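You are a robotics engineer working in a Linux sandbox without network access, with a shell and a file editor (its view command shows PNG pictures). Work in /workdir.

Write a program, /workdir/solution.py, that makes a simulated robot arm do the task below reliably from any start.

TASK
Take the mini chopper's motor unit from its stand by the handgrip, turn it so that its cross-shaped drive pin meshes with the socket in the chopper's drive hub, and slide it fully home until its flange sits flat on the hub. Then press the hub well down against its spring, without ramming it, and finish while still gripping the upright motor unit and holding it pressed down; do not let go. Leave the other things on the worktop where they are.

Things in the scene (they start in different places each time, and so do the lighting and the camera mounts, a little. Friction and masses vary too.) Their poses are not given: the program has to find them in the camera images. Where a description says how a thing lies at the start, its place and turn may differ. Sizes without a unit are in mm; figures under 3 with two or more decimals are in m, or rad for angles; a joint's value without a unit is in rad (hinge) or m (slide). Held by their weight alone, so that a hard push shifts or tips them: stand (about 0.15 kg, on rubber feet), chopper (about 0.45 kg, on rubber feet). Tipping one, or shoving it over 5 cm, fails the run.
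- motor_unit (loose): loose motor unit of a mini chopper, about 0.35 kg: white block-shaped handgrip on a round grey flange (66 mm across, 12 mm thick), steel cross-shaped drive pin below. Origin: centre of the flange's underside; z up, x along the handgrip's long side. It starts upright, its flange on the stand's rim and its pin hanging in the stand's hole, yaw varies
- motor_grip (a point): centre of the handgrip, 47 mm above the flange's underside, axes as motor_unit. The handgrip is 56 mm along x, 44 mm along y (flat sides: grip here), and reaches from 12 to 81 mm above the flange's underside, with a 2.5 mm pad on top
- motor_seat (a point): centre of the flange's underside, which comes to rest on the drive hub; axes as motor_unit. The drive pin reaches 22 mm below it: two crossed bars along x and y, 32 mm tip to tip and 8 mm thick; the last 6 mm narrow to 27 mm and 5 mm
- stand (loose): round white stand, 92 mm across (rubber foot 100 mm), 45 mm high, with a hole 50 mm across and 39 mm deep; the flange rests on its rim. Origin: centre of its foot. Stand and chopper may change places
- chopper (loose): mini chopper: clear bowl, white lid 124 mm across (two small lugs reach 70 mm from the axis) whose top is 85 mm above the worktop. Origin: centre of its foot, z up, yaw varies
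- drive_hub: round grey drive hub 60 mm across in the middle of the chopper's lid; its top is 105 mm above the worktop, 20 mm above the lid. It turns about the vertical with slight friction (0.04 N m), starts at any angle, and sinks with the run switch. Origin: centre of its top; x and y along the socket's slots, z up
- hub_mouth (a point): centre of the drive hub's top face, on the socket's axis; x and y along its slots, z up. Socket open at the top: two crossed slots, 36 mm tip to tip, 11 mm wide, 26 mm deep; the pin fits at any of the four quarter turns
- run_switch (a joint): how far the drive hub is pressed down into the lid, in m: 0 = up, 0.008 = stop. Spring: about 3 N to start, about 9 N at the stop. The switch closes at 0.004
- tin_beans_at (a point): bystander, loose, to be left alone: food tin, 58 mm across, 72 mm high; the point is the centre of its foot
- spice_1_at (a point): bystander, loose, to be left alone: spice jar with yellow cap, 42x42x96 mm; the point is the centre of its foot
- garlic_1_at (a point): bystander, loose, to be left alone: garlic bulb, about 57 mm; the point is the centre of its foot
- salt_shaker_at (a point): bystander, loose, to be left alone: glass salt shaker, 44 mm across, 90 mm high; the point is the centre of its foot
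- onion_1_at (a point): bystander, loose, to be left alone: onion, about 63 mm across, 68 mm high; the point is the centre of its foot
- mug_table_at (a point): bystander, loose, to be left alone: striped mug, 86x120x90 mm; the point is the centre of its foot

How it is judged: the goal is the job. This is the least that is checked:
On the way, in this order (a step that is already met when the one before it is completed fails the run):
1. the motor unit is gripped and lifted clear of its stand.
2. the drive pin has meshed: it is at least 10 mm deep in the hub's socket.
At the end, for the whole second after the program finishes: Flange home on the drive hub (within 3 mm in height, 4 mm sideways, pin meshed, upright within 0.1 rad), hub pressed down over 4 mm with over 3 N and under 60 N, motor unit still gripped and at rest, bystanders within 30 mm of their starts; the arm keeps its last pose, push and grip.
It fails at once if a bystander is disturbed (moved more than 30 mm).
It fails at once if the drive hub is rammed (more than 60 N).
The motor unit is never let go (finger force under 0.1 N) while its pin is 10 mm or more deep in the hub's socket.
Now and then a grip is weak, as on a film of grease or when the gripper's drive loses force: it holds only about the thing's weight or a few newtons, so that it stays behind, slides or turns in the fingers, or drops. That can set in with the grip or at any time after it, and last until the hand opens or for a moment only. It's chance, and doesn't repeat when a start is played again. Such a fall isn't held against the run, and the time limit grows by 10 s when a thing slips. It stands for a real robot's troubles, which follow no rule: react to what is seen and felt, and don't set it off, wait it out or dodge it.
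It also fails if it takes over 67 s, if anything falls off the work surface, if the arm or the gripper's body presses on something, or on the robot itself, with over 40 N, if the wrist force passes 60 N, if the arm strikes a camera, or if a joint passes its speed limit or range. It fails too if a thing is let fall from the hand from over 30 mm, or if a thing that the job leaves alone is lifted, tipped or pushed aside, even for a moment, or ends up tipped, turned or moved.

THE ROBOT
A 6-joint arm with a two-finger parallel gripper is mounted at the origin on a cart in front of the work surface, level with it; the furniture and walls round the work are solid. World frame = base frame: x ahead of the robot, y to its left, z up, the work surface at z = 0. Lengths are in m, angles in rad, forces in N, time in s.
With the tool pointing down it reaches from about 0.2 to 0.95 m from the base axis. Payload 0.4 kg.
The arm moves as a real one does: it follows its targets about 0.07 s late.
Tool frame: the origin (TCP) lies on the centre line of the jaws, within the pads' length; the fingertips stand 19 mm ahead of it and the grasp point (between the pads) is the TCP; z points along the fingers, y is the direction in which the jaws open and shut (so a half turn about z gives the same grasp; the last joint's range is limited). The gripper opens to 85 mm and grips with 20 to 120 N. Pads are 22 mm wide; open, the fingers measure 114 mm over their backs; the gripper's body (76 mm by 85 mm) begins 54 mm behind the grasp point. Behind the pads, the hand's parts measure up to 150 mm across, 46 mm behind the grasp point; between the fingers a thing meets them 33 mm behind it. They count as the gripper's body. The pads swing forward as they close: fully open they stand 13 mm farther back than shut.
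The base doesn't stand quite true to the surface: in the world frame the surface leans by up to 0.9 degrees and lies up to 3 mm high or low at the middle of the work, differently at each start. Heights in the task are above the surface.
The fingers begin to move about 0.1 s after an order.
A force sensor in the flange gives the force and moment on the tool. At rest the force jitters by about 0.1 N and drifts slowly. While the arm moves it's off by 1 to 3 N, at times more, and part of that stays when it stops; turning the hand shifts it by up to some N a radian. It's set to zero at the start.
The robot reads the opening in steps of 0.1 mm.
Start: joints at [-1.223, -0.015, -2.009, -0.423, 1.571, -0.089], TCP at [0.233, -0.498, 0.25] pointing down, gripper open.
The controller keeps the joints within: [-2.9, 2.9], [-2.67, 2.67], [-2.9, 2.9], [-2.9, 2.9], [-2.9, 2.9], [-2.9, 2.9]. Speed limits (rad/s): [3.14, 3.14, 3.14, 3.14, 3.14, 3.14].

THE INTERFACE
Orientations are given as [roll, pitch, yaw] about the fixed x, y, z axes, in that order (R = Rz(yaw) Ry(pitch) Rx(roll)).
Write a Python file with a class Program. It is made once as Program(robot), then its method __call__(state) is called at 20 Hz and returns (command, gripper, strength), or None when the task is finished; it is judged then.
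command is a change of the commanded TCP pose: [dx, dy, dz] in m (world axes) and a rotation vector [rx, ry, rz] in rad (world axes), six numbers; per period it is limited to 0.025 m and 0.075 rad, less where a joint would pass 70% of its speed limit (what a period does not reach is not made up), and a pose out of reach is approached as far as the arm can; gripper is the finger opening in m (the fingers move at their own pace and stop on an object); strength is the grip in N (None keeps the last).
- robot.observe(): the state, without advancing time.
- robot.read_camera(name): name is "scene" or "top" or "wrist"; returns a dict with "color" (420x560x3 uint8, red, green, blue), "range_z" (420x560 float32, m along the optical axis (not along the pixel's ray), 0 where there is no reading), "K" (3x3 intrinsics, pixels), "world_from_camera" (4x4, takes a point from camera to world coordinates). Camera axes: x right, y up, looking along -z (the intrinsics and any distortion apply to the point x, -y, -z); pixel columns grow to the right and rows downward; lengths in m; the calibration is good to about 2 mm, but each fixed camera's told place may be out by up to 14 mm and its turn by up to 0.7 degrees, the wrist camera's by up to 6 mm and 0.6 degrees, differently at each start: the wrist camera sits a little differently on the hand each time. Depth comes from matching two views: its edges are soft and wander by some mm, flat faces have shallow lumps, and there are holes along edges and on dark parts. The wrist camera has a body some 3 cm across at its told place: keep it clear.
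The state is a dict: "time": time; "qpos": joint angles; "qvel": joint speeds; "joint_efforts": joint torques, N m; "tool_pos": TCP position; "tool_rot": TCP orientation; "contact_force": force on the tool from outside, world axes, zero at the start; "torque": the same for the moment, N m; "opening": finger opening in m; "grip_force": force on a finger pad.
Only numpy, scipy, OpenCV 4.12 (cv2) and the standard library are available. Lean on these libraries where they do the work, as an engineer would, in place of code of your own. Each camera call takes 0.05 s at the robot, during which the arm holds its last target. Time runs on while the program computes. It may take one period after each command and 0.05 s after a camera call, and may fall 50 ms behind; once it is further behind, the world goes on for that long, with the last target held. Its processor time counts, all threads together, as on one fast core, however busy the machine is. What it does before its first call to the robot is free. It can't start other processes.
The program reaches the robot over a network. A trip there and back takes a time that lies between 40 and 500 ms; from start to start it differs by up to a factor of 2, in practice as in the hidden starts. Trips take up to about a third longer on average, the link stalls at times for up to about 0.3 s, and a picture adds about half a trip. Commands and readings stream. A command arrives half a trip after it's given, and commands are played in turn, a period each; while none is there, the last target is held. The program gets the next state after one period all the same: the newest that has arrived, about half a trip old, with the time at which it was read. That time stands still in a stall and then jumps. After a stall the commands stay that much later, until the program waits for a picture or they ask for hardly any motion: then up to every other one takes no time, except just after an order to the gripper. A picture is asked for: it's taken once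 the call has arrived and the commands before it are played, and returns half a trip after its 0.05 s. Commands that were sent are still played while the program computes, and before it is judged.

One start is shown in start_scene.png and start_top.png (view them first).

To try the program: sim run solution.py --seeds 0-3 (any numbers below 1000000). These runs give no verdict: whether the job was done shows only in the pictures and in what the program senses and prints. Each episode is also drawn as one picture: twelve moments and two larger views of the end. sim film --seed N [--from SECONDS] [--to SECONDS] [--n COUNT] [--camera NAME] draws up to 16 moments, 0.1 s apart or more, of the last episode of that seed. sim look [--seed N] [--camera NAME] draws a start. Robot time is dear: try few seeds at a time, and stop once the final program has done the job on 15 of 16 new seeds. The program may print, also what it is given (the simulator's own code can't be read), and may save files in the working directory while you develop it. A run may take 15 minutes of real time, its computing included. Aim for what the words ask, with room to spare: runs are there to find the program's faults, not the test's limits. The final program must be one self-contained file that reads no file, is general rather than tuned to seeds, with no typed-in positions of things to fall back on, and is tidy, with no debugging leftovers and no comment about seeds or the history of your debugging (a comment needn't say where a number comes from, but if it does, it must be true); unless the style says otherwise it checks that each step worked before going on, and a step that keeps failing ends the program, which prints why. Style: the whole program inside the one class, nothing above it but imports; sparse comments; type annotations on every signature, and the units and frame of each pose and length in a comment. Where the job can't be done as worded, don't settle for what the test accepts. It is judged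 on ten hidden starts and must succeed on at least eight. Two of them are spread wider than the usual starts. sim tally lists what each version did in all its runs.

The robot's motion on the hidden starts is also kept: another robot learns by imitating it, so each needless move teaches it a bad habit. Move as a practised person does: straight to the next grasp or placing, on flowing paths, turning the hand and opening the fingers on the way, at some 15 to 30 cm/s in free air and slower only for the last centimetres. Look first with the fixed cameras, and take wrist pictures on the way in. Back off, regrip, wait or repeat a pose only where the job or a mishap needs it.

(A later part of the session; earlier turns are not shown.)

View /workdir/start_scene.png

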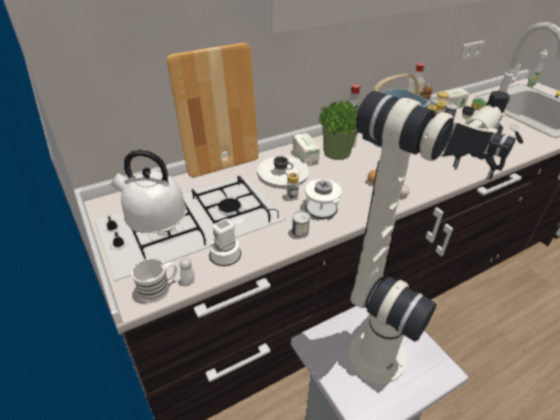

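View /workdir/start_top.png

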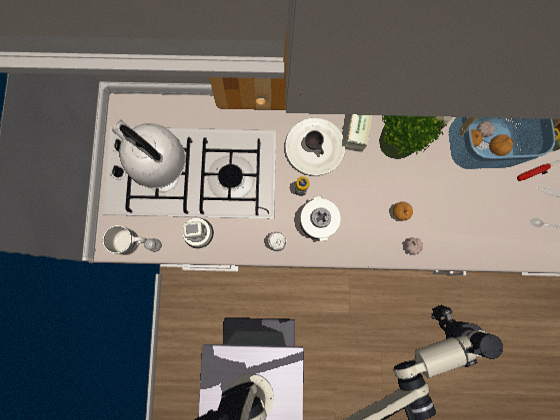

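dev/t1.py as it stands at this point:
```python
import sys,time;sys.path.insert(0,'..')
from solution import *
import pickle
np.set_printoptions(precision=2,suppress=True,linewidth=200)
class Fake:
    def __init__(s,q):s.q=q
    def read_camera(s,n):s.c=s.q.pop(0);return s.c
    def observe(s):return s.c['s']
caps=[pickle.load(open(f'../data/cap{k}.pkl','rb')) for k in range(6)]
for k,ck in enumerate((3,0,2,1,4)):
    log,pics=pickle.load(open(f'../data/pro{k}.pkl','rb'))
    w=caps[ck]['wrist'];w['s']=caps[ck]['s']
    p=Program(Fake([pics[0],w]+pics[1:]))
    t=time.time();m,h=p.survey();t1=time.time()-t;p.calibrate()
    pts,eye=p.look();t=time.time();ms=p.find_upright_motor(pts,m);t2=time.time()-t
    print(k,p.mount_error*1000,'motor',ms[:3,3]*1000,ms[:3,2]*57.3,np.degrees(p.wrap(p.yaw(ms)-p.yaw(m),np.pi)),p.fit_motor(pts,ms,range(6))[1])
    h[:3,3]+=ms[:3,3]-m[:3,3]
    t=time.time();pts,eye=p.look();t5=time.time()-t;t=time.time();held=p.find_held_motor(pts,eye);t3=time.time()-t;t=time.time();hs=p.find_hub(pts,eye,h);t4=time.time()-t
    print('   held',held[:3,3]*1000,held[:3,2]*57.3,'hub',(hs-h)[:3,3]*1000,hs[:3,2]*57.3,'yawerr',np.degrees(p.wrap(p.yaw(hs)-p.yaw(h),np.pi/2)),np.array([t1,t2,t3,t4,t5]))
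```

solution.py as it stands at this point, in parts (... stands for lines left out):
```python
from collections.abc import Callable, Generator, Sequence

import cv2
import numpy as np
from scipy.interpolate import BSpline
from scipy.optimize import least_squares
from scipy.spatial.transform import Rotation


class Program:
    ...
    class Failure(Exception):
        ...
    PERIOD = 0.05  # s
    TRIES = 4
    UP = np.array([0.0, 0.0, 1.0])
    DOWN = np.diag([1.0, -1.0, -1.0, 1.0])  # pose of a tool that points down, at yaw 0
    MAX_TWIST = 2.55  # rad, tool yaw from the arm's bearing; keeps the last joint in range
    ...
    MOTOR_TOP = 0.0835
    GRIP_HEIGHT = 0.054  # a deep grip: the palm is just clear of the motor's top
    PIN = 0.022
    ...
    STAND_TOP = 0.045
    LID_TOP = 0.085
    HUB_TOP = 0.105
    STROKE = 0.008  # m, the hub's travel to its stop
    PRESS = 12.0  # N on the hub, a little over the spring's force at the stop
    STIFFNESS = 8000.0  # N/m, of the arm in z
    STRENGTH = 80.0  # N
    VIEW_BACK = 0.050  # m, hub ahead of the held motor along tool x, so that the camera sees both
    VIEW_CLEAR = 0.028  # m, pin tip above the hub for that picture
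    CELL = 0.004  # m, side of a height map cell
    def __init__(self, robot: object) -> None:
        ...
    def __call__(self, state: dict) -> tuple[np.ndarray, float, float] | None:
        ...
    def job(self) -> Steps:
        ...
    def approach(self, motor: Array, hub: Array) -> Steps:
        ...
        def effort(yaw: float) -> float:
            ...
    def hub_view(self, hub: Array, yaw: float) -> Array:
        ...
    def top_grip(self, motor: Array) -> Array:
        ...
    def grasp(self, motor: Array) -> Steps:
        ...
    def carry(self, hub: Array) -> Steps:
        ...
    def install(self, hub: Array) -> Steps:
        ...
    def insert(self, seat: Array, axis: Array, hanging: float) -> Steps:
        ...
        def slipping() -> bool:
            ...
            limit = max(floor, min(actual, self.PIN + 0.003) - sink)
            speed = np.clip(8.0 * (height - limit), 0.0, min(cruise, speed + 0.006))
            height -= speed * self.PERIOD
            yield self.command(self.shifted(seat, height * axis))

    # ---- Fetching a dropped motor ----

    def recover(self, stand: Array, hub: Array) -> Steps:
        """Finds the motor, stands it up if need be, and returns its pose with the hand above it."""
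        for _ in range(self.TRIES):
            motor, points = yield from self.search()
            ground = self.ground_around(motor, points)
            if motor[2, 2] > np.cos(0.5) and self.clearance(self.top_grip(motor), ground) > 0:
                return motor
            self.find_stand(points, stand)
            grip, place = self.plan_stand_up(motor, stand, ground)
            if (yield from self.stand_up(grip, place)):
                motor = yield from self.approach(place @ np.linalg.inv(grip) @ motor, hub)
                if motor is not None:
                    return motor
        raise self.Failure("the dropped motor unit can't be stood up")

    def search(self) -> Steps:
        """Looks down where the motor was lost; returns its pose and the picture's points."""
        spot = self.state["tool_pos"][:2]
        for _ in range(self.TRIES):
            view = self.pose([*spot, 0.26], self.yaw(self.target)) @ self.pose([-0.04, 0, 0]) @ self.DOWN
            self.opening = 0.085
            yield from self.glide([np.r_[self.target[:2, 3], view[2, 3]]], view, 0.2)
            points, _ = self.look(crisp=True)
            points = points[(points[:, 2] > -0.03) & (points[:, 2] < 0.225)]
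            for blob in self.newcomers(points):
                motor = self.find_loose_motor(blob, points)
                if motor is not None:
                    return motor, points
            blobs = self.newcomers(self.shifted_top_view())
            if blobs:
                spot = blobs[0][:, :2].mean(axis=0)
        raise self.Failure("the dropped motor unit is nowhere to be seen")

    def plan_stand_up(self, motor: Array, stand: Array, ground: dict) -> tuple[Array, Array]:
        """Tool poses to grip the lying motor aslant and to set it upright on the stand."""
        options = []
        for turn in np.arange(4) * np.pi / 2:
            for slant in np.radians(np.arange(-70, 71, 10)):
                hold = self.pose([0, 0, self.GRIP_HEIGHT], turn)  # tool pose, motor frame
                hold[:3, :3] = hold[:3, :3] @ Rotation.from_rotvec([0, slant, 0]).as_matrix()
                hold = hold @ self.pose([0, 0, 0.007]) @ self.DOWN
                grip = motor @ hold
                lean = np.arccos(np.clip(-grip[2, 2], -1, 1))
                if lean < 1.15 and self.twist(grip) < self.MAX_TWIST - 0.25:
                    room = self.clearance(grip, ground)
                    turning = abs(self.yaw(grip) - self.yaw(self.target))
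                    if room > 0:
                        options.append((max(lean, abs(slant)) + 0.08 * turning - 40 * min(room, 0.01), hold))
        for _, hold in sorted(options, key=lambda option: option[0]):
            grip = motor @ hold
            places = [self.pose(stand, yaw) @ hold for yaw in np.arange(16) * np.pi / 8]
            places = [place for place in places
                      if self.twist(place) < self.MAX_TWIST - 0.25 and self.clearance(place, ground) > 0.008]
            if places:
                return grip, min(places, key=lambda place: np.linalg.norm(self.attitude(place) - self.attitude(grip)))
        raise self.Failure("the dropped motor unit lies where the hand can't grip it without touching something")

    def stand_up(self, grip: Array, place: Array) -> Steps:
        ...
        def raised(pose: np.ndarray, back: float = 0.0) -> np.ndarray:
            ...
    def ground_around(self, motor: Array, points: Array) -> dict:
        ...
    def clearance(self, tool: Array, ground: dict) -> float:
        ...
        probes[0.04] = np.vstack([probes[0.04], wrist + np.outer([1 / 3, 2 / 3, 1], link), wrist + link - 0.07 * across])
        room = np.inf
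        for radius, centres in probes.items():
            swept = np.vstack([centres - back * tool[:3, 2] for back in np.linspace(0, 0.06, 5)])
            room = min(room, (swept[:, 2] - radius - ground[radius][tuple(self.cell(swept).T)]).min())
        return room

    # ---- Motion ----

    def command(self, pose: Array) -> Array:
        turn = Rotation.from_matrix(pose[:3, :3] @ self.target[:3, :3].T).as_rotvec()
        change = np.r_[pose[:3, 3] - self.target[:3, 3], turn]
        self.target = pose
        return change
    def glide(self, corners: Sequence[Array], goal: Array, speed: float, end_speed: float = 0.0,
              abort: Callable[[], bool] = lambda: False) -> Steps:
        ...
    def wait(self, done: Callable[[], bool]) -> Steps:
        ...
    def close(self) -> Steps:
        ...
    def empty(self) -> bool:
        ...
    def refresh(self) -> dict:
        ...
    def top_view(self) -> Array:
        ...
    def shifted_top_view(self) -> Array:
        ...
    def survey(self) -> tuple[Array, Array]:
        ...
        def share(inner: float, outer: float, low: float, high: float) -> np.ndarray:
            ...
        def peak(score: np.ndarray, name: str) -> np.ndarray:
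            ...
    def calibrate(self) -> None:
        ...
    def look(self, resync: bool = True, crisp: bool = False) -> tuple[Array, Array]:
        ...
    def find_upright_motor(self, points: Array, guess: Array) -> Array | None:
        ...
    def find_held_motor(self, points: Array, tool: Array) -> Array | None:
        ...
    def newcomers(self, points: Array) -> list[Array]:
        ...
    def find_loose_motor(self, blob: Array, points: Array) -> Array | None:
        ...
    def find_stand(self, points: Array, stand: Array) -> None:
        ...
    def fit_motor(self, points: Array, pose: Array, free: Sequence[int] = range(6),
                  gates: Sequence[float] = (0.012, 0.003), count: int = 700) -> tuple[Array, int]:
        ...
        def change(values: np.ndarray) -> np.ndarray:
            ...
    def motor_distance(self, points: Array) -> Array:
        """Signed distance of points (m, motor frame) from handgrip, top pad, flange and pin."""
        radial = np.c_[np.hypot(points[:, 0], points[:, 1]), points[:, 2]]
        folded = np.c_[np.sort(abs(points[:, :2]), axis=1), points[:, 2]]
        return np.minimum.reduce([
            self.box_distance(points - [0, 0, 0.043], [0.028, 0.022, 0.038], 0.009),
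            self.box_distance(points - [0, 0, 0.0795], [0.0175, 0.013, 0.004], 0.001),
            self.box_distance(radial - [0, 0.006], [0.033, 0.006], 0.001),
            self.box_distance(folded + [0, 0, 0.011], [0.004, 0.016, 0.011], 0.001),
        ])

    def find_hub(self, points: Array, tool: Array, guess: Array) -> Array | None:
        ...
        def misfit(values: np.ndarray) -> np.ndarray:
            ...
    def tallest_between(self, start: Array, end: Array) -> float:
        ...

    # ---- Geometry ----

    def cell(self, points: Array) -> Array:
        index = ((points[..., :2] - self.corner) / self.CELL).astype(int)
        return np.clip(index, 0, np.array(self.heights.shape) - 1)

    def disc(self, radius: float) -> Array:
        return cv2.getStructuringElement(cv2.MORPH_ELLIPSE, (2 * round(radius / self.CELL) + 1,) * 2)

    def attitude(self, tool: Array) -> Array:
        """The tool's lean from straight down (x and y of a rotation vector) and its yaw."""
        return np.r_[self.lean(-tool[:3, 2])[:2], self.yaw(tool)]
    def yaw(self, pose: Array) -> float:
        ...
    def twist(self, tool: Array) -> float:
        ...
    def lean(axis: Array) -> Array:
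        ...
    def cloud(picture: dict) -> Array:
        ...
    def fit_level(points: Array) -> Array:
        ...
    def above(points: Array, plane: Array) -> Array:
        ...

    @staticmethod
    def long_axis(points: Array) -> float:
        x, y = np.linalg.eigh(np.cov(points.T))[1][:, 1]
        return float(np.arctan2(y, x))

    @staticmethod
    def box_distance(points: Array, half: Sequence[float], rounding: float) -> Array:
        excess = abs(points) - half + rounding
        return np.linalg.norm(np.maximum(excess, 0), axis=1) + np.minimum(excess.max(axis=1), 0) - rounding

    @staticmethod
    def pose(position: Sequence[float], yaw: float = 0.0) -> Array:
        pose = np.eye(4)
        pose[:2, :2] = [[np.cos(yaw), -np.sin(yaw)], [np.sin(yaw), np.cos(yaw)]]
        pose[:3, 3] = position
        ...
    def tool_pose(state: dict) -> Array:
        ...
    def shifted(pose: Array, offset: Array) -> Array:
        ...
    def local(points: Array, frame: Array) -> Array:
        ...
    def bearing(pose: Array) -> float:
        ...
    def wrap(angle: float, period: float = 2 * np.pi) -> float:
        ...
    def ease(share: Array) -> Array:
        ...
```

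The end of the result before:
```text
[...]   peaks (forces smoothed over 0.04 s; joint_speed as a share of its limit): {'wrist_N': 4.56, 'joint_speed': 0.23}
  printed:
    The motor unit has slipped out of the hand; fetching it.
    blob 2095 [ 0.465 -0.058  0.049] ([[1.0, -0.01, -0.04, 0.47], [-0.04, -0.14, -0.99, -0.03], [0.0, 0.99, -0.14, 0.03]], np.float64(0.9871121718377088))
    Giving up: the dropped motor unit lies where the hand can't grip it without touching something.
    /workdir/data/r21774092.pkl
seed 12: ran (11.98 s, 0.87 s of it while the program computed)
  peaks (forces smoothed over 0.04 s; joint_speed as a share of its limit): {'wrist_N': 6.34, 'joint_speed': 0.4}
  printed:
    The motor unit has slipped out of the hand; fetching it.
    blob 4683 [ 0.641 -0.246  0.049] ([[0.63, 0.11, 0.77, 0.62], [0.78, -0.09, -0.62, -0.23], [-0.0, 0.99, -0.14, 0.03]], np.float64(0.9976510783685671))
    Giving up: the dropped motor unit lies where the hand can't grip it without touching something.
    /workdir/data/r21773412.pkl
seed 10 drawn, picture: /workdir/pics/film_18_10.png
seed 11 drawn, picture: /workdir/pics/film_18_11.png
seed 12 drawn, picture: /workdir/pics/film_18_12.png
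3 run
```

```bash
cd /workdir/dev; cat > t2.py <<'E'
import sys,time;sys.path.insert(0,'..')
from solution import *
import pickle
np.set_printoptions(precision=3,suppress=True,linewidth=200)
class Fake:
    def __init__(s,q):s.q=q
    def read_camera(s,n):s.c=s.q.pop(0);return s.c
    def observe(s):return s.c['s']
def load(f,idx=-1):
    log,pics=pickle.load(open(f,'rb'))
    p=Program(Fake(pics[:3]+[pics[idx]]))
    m,h=p.survey();p.calibrate();pts,_=p.look();ms=p.find_upright_motor(pts,m);p.corner+=(ms-m)[:2,3]
    pts,_=p.look(crisp=True);pts=pts[(pts[:,2]>-.03)&(pts[:,2]<.225)]
    mo=p.find_loose_motor(p.newcomers(pts)[0],pts);g=p.ground_around(mo,pts)
    return p,mo,g,ms[:3,3].copy(),pts,pics
if __name__=='__main__':
  rows=[]
  for f in sys.argv[1:]:
    p,mo,g,st,pts,pics=load(f)
    for turn in np.arange(4)*np.pi/2:
        for sl in range(-70,71,10):
            hold=p.pose([0,0,.054],turn);hold[:3,:3]=hold[:3,:3]@Rotation.from_rotvec([0,np.radians(sl),0]).as_matrix();hold=hold@p.pose([0,0,.007])@p.DOWN
            gr=mo@hold;lean=np.arccos(-gr[2,2])
            if lean<1.15: print(round(turn,1),sl,round(lean,2),round(p.twist(gr),2),gr[:3,3],round(p.clearance(gr,g),4),np.array([p.clearance(p.pose(st,y)@hold,g) for y in np.arange(8)*np.pi/4]))
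    im=cv2.applyColorMap((np.clip((g[.008]+.02)/.15,0,1)*255).astype(np.uint8),cv2.COLORMAP_TURBO)[70:210,110:350][::-1,::-1]
    rows.append(np.hstack([pics[-1]['color'][...,::-1],cv2.resize(im,None,fx=3,fy=3,interpolation=0)]))
  cv2.imwrite('a.png',np.vstack(rows))
E
python3 t2.py ../data/r21774109.pkl ../data/r21774092.pkl ../data/r21773412.pkl
```

View /workdir/dev/a.png

```text
1.6 40 1.03 1.78 [ 0.429 -0.306  0.03 ] -0.056 [0.043 0.042 0.041 0.047 0.04  0.046 0.041 0.041]
1.6 50 0.85 1.77 [ 0.43  -0.305  0.031] -0.0487 [0.042 0.041 0.04  0.049 0.039 0.045 0.04  0.04 ]
1.6 60 0.68 1.77 [ 0.43  -0.304  0.032] -0.0416 [ 0.041  0.04   0.039  0.048  0.038  0.03   0.033 -0.046]
1.6 70 0.5 1.77 [ 0.43  -0.303  0.033] -0.0358 [ 0.038  0.04   0.038  0.038  0.037  0.005  0.007 -0.124]
4.7 -70 0.5 1.37 [ 0.43  -0.303  0.033] -0.0358 [ 0.038  0.04   0.038  0.038  0.037  0.044  0.038 -0.124]
4.7 -60 0.68 1.37 [ 0.43  -0.304  0.032] -0.0416 [ 0.041  0.04   0.039  0.048  0.038  0.045  0.039 -0.046]
4.7 -50 0.85 1.37 [ 0.43  -0.305  0.031] -0.0487 [0.042 0.041 0.04  0.049 0.039 0.045 0.04  0.04 ]
4.7 -40 1.03 1.37 [ 0.429 -0.306  0.03 ] -0.056 [0.043 0.042 0.041 0.047 0.04  0.046 0.041 0.041]
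1.6 40 1.01 1.72 [ 0.463 -0.088  0.026] -0.0521 [0.045 0.044 0.044 0.044 0.045 0.044 0.044 0.045]
1.6 50 0.84 1.72 [ 0.463 -0.087  0.027] -0.0281 [0.044 0.043 0.043 0.043 0.044 0.043 0.043 0.044]
1.6 60 0.66 1.72 [ 0.463 -0.086  0.028] -0.0163 [ 0.043  0.042  0.042  0.042  0.043  0.031  0.042 -0.073]
1.6 70 0.49 1.71 [ 0.463 -0.085  0.029] -0.0059 [ 0.033  0.041  0.041  0.042  0.009  0.005  0.027 -0.129]
4.7 -70 0.49 1.43 [ 0.463 -0.085  0.029] -0.0059 [ 0.033  0.041  0.041  0.042  0.042  0.042  0.039 -0.129]
4.7 -60 0.66 1.42 [ 0.463 -0.086  0.028] -0.0228 [ 0.043  0.042  0.042  0.042  0.043  0.042  0.042 -0.073]
4.7 -50 0.84 1.42 [ 0.463 -0.087  0.027] -0.0566 [0.044 0.043 0.043 0.043 0.044 0.043 0.043 0.044]
4.7 -40 1.01 1.42 [ 0.463 -0.088  0.026] -0.0841 [0.045 0.044 0.044 0.044 0.045 0.044 0.044 0.045]
1.6 40 1.01 2.85 [ 0.663 -0.271  0.03 ] -0.1118 [0.046 0.046 0.046 0.046 0.046 0.046 0.046 0.046]
1.6 50 0.84 2.85 [ 0.663 -0.271  0.031] -0.0677 [0.032 0.045 0.045 0.045 0.045 0.031 0.045 0.045]
1.6 60 0.67 2.85 [ 0.662 -0.27   0.032] -0.0277 [-0.005  0.021  0.044  0.044  0.044 -0.023  0.042  0.044]
1.6 70 0.49 2.85 [ 0.661 -0.27   0.032] -0.0267 [-0.036 -0.024  0.043  0.043  0.044 -0.072  0.004  0.038]
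4.7 -70 0.49 0.29 [ 0.661 -0.27   0.032] -0.0267 [-0.036 -0.024  0.043  0.043  0.044 -0.072  0.043  0.044]
4.7 -60 0.67 0.29 [ 0.662 -0.27   0.032] -0.0598 [ 0.041  0.021  0.044  0.044  0.044 -0.023  0.044  0.044]
4.7 -50 0.84 0.29 [ 0.663 -0.271  0.031] -0.1233 [0.045 0.045 0.045 0.045 0.045 0.031 0.045 0.045]
4.7 -40 1.01 0.29 [ 0.663 -0.271  0.03 ] -0.165 [0.046 0.046 0.046 0.046 0.046 0.046 0.046 0.046]
```

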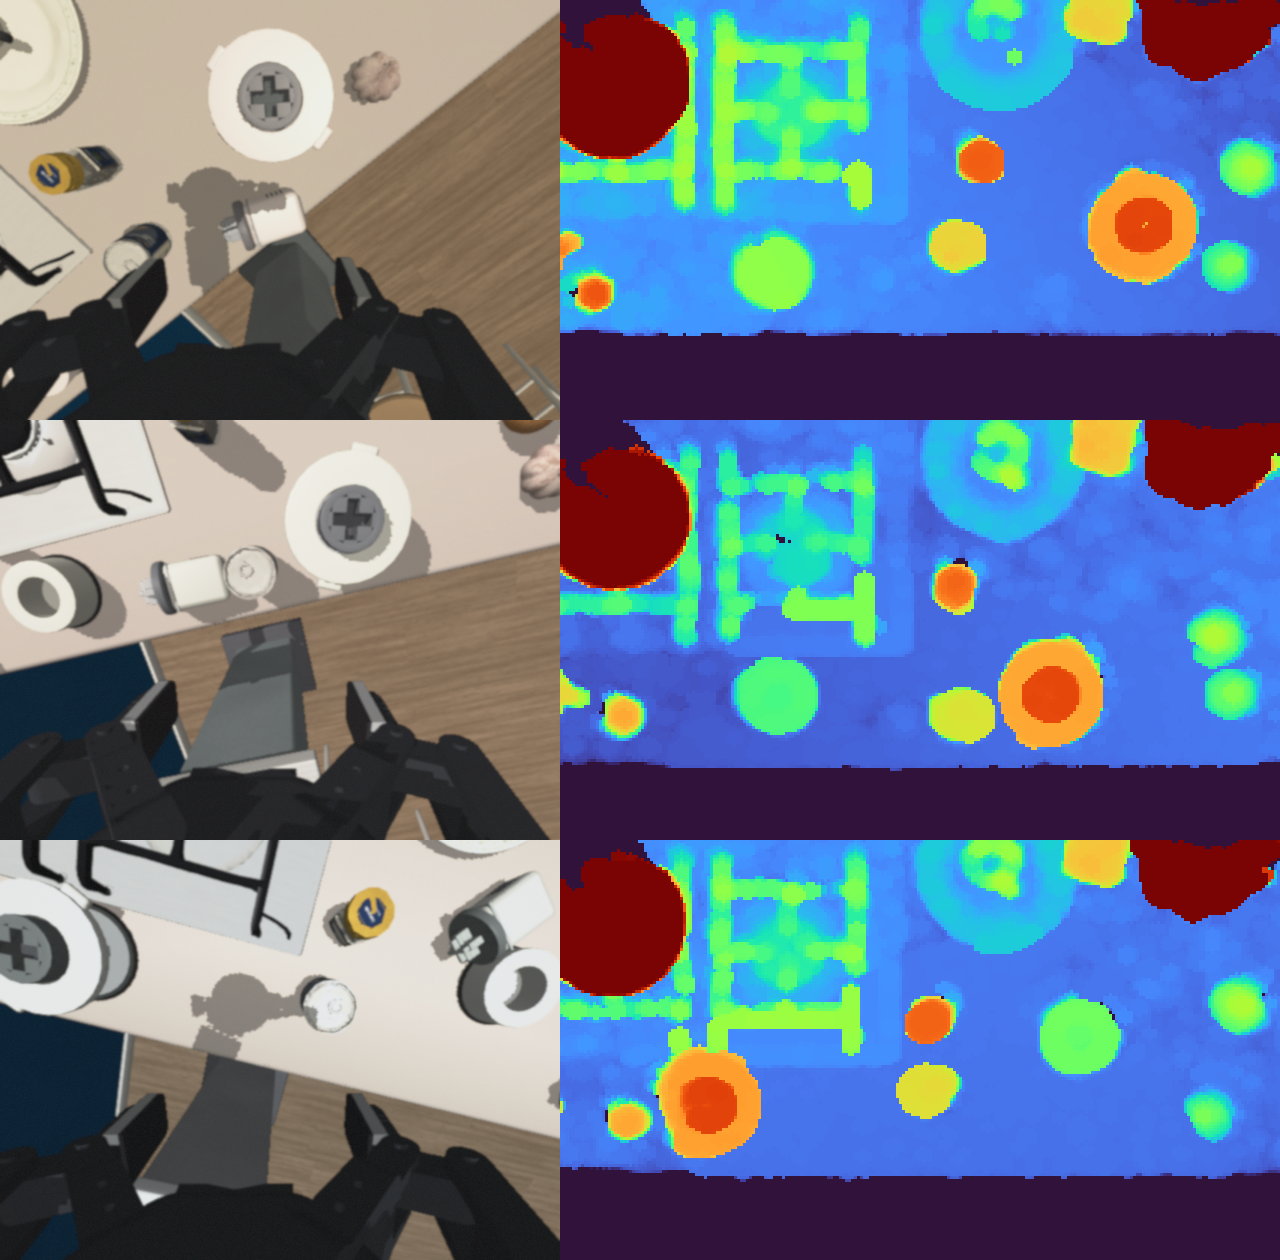

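```bash
cd /workdir; cat > dev/ed1.py <<'E'
s=open('solution.py').read()
a=s.index('    def recover(');b=s.index('    def search(')
s=s[:a]+'''    def recover(self, stand: Array, hub: Array) -> Steps:
        """Finds the motor, stands it up if need be, and returns its pose with the hand above it."""
        spot = self.state["tool_pos"]
        for _ in range(self.TRIES):
            motor, points = yield from self.search(spot)
            ground = self.ground_around(motor, points)
            if motor[2, 2] > np.cos(0.5) and self.clearance(self.top_grip(motor), 0.072, ground) > 0:
                self.opening = 0.072
                return motor
            self.find_stand(points, stand)
            upright = [self.pose(stand, yaw) for yaw in np.arange(16) * np.pi / 8]
            plan = (self.plan_move(motor, upright, 1.25, ground)
                    or self.plan_move(motor, self.roomy_poses(motor, ground), 1.8, ground))
            if plan is None:
                raise self.Failure("the dropped motor unit lies where the hand can't grip it without touching something")
            hold, opening, goal = plan
            if not (yield from self.move_motor(motor @ hold, goal @ hold, opening)):
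                spot = self.state["tool_pos"]
                continue
            spot = goal[:3, 3]
            if goal[2, 2] > 0.99:
                motor = yield from self.approach(goal, hub)
                if motor is not None:
                    return motor
        raise self.Failure("the dropped motor unit can't be stood up")

'''+s[b:]
s=s.replace('''    def search(self) -> Steps:
        """Looks down where the motor was lost; returns its pose and the picture's points."""
        spot = self.state["tool_pos"][:2]
''','''    def search(self, spot: Array) -> Steps:
        """Looks down at spot, then further afield; returns the motor's pose and the picture's points."""
''').replace("self.pose([*spot, 0.26]","self.pose([*spot[:2], 0.26]").replace("spot = blobs[0][:, :2].mean(axis=0)","spot = blobs[0].mean(axis=0)")
a=s.index('    def plan_stand_up(');b=s.index('    # ---- Motion ----')
s=s[:a]+'''    def holds(self, motor: Array, max_slant: float, ground: dict) -> list[tuple[Array, float]]:
        """Free ways to grip the motor, best first: (tool pose in the motor frame, finger opening).

        The hand comes in aslant, up to max_slant (rad) from the motor's axis.
        """
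        options = []
        for turn, slant in product(range(4), np.radians(np.arange(-100, 101, 10))):
            opening = (0.062, 0.074)[turn % 2]
            for height, back in ((self.GRIP_HEIGHT, 0.007), (0.036, 0.011))[:1 + int(abs(slant) > 1.2)]:
                hold = self.pose([0, 0, height], turn * np.pi / 2)
                hold[:3, :3] = hold[:3, :3] @ Rotation.from_rotvec([0, slant, 0]).as_matrix()
                hold = hold @ self.pose([0, 0, back]) @ self.DOWN
                grip = motor @ hold
                lean = np.arccos(np.clip(-grip[2, 2], -1, 1))
                if abs(slant) < max_slant and lean < 1.15:
                    room = self.clearance(grip, opening, ground)
                    awkward = max(lean, abs(slant) * (max_slant < np.pi / 2))
                    turning = abs(self.yaw(grip) - self.yaw(self.target))
                    if room > 0:
                        options.append((awkward + 0.08 * turning - 40 * min(room, 0.01), hold, opening))
        return [option[1:] for option in sorted(options, key=lambda option: option[0])]

    def plan_move(self, motor: Array, goals: Sequence[Array], max_slant: float, ground: dict) -> tuple | None:
        """A hold, its finger opening and one of the motor poses goals, such that the hand stays clear."""
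        for hold, opening in self.holds(motor, max_slant, ground):
            free = [goal for goal in goals if self.clearance(goal @ hold, opening, ground) > 0.003]
            if free:
                first = self.attitude(motor @ hold)
                return hold, opening, min(free, key=lambda goal: np.linalg.norm(self.attitude(goal @ hold) - first))
        return None

    def roomy_poses(self, motor: Array, ground: dict) -> list[Array]:
        """Poses of the motor, lying on the barest stretch of worktop, from which it can be stood up."""
        places = self.cell_centres()
        worktop = places @ ground["plane"][:2] + ground["plane"][2]
        bare = cv2.medianBlur((abs(ground["z"] - worktop) < 0.006).astype(np.uint8), 5)
        room = self.CELL * cv2.distanceTransform(bare, cv2.DIST_L2, 5)
        reach = np.linalg.norm(places, axis=2)
        score = np.minimum(room, 0.11) - 0.08 * np.linalg.norm(places - motor[:2, 3], axis=2) - (reach > 0.72)
        best = np.unravel_index(score.argmax(), score.shape)
        if room[best] < 0.065:
            return []
        on_flat_side = abs(motor[2, 1]) > abs(motor[2, 0])
        lying = self.pose([0, 0, 0.028 if on_flat_side else 0.031])  # on the flange's rim and the handgrip's top
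        roll = np.pi / 2 * np.round(np.arctan2(motor[2, 1], -motor[2, 0]) / (np.pi / 2))
        lying[:3, :3] = Rotation.from_euler("zy", [roll, np.pi / 2 + (0.15 if on_flat_side else 0.07)]).as_matrix()
        poses = [self.pose([*places[best], worktop[best]], yaw) @ lying @ self.pose([0, 0, -0.04])
                 for yaw in np.arange(8) * np.pi / 4]
        return [pose for pose in poses if self.holds(pose, 1.0, ground)]

    def move_motor(self, grip: Array, place: Array, opening: float) -> Steps:
        """Takes the motor at tool pose grip and sets it down at place; returns whether it got there."""
        def raised(pose: np.ndarray, back: float = 0.0) -> np.ndarray:
            moved = self.shifted(pose, -back * pose[:3, 2])
            moved[2, 3] = max(0.22, moved[2, 3])
            return moved

        self.opening = opening
        yield from self.glide([], raised(grip, 0.05), 0.25)
        yield from self.glide([grip[:3, 3] - 0.05 * grip[:3, 2]] * 2, grip, 0.17)
        if not ((yield from self.close())
                and (yield from self.glide([], raised(grip), 0.2, abort=self.empty))
                and (yield from self.glide([], raised(place), 0.2, abort=self.empty))
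                and (yield from self.glide([], self.shifted(place, 0.026 * self.UP), 0.17, abort=self.empty))):
            return False
        yield from self.wait(lambda: abs(self.state["tool_pos"][2] - self.target[2, 3]) < 0.004)
        hanging = self.state["contact_force"][2]
        yield from self.glide([], self.shifted(place, 0.0015 * self.UP), 0.02,
                              abort=lambda: self.state["contact_force"][2] - hanging > 6.0)
        self.opening = opening
        yield from self.wait(lambda: self.state["opening"] > opening - 0.004)
        yield from self.glide([self.target[:3, 3] - 0.05 * place[:3, 2]] * 2, raised(place, 0.05), 0.2)
        return True

    def ground_around(self, motor: Array, points: Array) -> dict:
        """Maps of all but the motor: "z" of its top, and per radius the lowest z of a ball's centre.

        "plane" is the worktop's.
        """
        plane = self.fit_level(points[points[:, 2] < 0.03][::5])
        z = self.heights + self.cell_centres() @ plane[:2] + plane[2]
        others = points[self.motor_distance(self.local(points, motor)) > 0.006]
        cells = tuple(self.cell(others).T)
        z[cells] = -0.1
        np.maximum.at(z, cells, others[:, 2])
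        z = cv2.medianBlur(z.astype(np.float32), 3)
        ground = {"plane": plane, "z": z}
        for radius in (0.008, 0.02, 0.04):
            steps = [cv2.dilate(z, self.disc(wide * radius)) + tall * radius for wide, tall in ((0.6, 1), (0.85, 0.8), (1, 0.55))]
            ground[radius] = np.max(steps, axis=0)
        return ground

    def clearance(self, tool: Array, opening: float, ground: dict) -> float:
        """Least height of hand, camera and wrist over the ground, at a tool pose and on the way in."""
        jaw = opening / 2
        quarter = [[0.004, jaw + 0.007, 0.006], [0.004, jaw + 0.007, -0.008], [0.004, jaw + 0.008, -0.022],
                   [0.008, jaw + 0.016, -0.036], [0.008, jaw + 0.025, -0.046], [0.01, 0.06, -0.066],
                   [0.03, 0.035, -0.062], [0.03, 0.012, -0.062]]
        balls = {  # radius: centres, m, tool frame
            0.008: np.vstack([np.array(quarter) * [x, y, 1] for x, y in product((1, -1), repeat=2)]),
            0.02: np.array([self.mount[:3, 3] + [0, y, 0] for y in (-0.015, 0.015)]),
            0.04: np.array([[0, 0, z] for z in (-0.195, -0.22, -0.16, -0.125, -0.095)]),
        }
        balls = {radius: centres @ tool[:3, :3].T + tool[:3, 3] for radius, centres in balls.items()}
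        wrist = balls[0.04][0]
        bearing = np.arctan2(wrist[1], wrist[0]) - 0.049 / np.hypot(wrist[0], wrist[1])
        across = np.array([-np.sin(bearing), np.cos(bearing), 0])  # axis of the fourth joint
        link = np.cross(across, tool[:3, 2])  # from the wrist to the fourth joint
        link *= 0.165 / np.linalg.norm(link)
        last_joint = np.arccos(np.clip(-link @ tool[:3, 0] / 0.165, -1, 1))
        if np.linalg.norm(wrist + link - 0.212 * self.UP) > 0.8 or max(last_joint, self.twist(tool)) > self.MAX_TWIST + 0.2:
            return -np.inf
        balls[0.04] = np.vstack([balls[0.04], wrist + np.outer([1 / 3, 2 / 3, 1], link), wrist + link - 0.07 * across])
        room = np.inf
        for radius, centres in balls.items():
            swept = np.vstack([centres - back * tool[:3, 2] for back in np.linspace(0, 0.05, 5)])
            room = min(room, (swept[:, 2] - ground[radius][tuple(self.cell(swept).T)]).min())
        return room

'''+s[b:]
s=s.replace("Generator, Sequence\n","Generator, Sequence\nfrom itertools import product\n",1)
s=s.replace('''    def disc(self''','''    def cell_centres(self) -> Array:
        return (np.dstack(np.indices(self.heights.shape)) + 0.5) * self.CELL + self.corner

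    def disc(self''')
s=s.replace('''        radial = np.c_[np.hypot(points[:, 0], points[:, 1]), points[:, 2]]
        folded = np.c_[np.sort(abs(points[:, :2]), axis=1), points[:, 2]]
        return np.minimum.reduce([
            self.box_distance(points - [0, 0, 0.043], [0.028, 0.022, 0.038], 0.009),
            self.box_distance(points - [0, 0, 0.0795], [0.0175, 0.013, 0.004], 0.001),
            self.box_distance(radial - [0, 0.006], [0.033, 0.006], 0.001),
            self.box_distance(folded + [0, 0, 0.011], [0.004, 0.016, 0.011], 0.001),
        ])
''','''        x, y, z = abs(points[:, 0]), abs(points[:, 1]), points[:, 2]
        return np.minimum.reduce([
            self.box_distance([x - 0.028, y - 0.022, abs(z - 0.043) - 0.038], 0.009),
            self.box_distance([x - 0.0175, y - 0.013, abs(z - 0.0795) - 0.004], 0.001),
            self.box_distance([np.sqrt(x * x + y * y) - 0.033, abs(z - 0.006) - 0.006], 0.001),
            self.box_distance([np.minimum(x, y) - 0.004, np.maximum(x, y) - 0.016, abs(z + 0.011) - 0.011], 0.001),
        ])
''')
s=s.replace('''    def box_distance(points: Array, half: Sequence[float], rounding: float) -> Array:
        excess = abs(points) - half + rounding
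        return np.linalg.norm(np.maximum(excess, 0), axis=1) + np.minimum(excess.max(axis=1), 0) - rounding
''','''    def box_distance(beyond: Sequence[Array], rounding: float) -> Array:
        """Signed distance from a rounded box, given how far the points are beyond each pair of faces."""
        excess = np.array(beyond) + rounding
        return np.sqrt((np.maximum(excess, 0) ** 2).sum(axis=0)) + np.minimum(excess.max(axis=0), 0) - rounding
''')
open('solution.py','w').write(s)
E
python3 dev/ed1.py; cd dev; cat > t3.py <<'E'
from t2 import *
for f in sys.argv[1:]:
    p,mo,g,st,pts,pics=load(f)
    t=time.time()
    up=[p.pose(st,y) for y in np.arange(16)*np.pi/8]
    a=p.plan_move(mo,up,1.25,g);ro=p.roomy_poses(mo,g);b=p.plan_move(mo,ro,1.8,g)
    print(f,len(p.holds(mo,1.25,g)),len(p.holds(mo,1.8,g)),len(ro),time.time()-t)
    for x in(a,b):
        if x: print('  ',np.degrees(p.attitude(mo@x[0])),np.degrees(p.attitude(x[2]@x[0])),x[1],p.clearance(mo@x[0],x[1],g),x[2][:3,3],x[2][2,:3],mo[2])
        else: print('   none')
E
python3 t3.py ../data/r21774109.pkl ../data/r21774092.pkl ../data/r21773412.pkl; python3 t1.py | tail -2
```

```text
../data/r21774109.pkl 0 2 2 0.28867101669311523
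   none
   [  -0.848    0.765 -113.519] [   0.       1.406 -180.   ] 0.074 0.0096360464048489 [ 0.526 -0.239  0.035] [-0.     0.989 -0.149] [-0.006  0.988 -0.155  0.035]
../data/r21774092.pkl 0 12 2 0.29646754264831543
   none
   [ -2.054  -0.061 -92.185] [  0.994   0.994 135.   ] 0.074 0.0171612618052357 [ 0.503 -0.048  0.03 ] [-0.     0.989 -0.149] [ 0.002  0.99  -0.138  0.03 ]
../data/r21773412.pkl 0 0 3 0.18097519874572754
   none
   none
4 [ 1.09 -0.97  4.2 ] motor [ 475.77 -328.71   48.41] [ 0.84  0.1  57.29] 0.9663992024054121 5623
   held [-4.92  0.   55.45] [  0.97   0.   -57.29] hub [-9.8   3.27 -1.21] [ 0.82 -0.25 57.29] yawerr -1.2149697833870288 [0.47 0.2  0.08 0.15 0.06]
```

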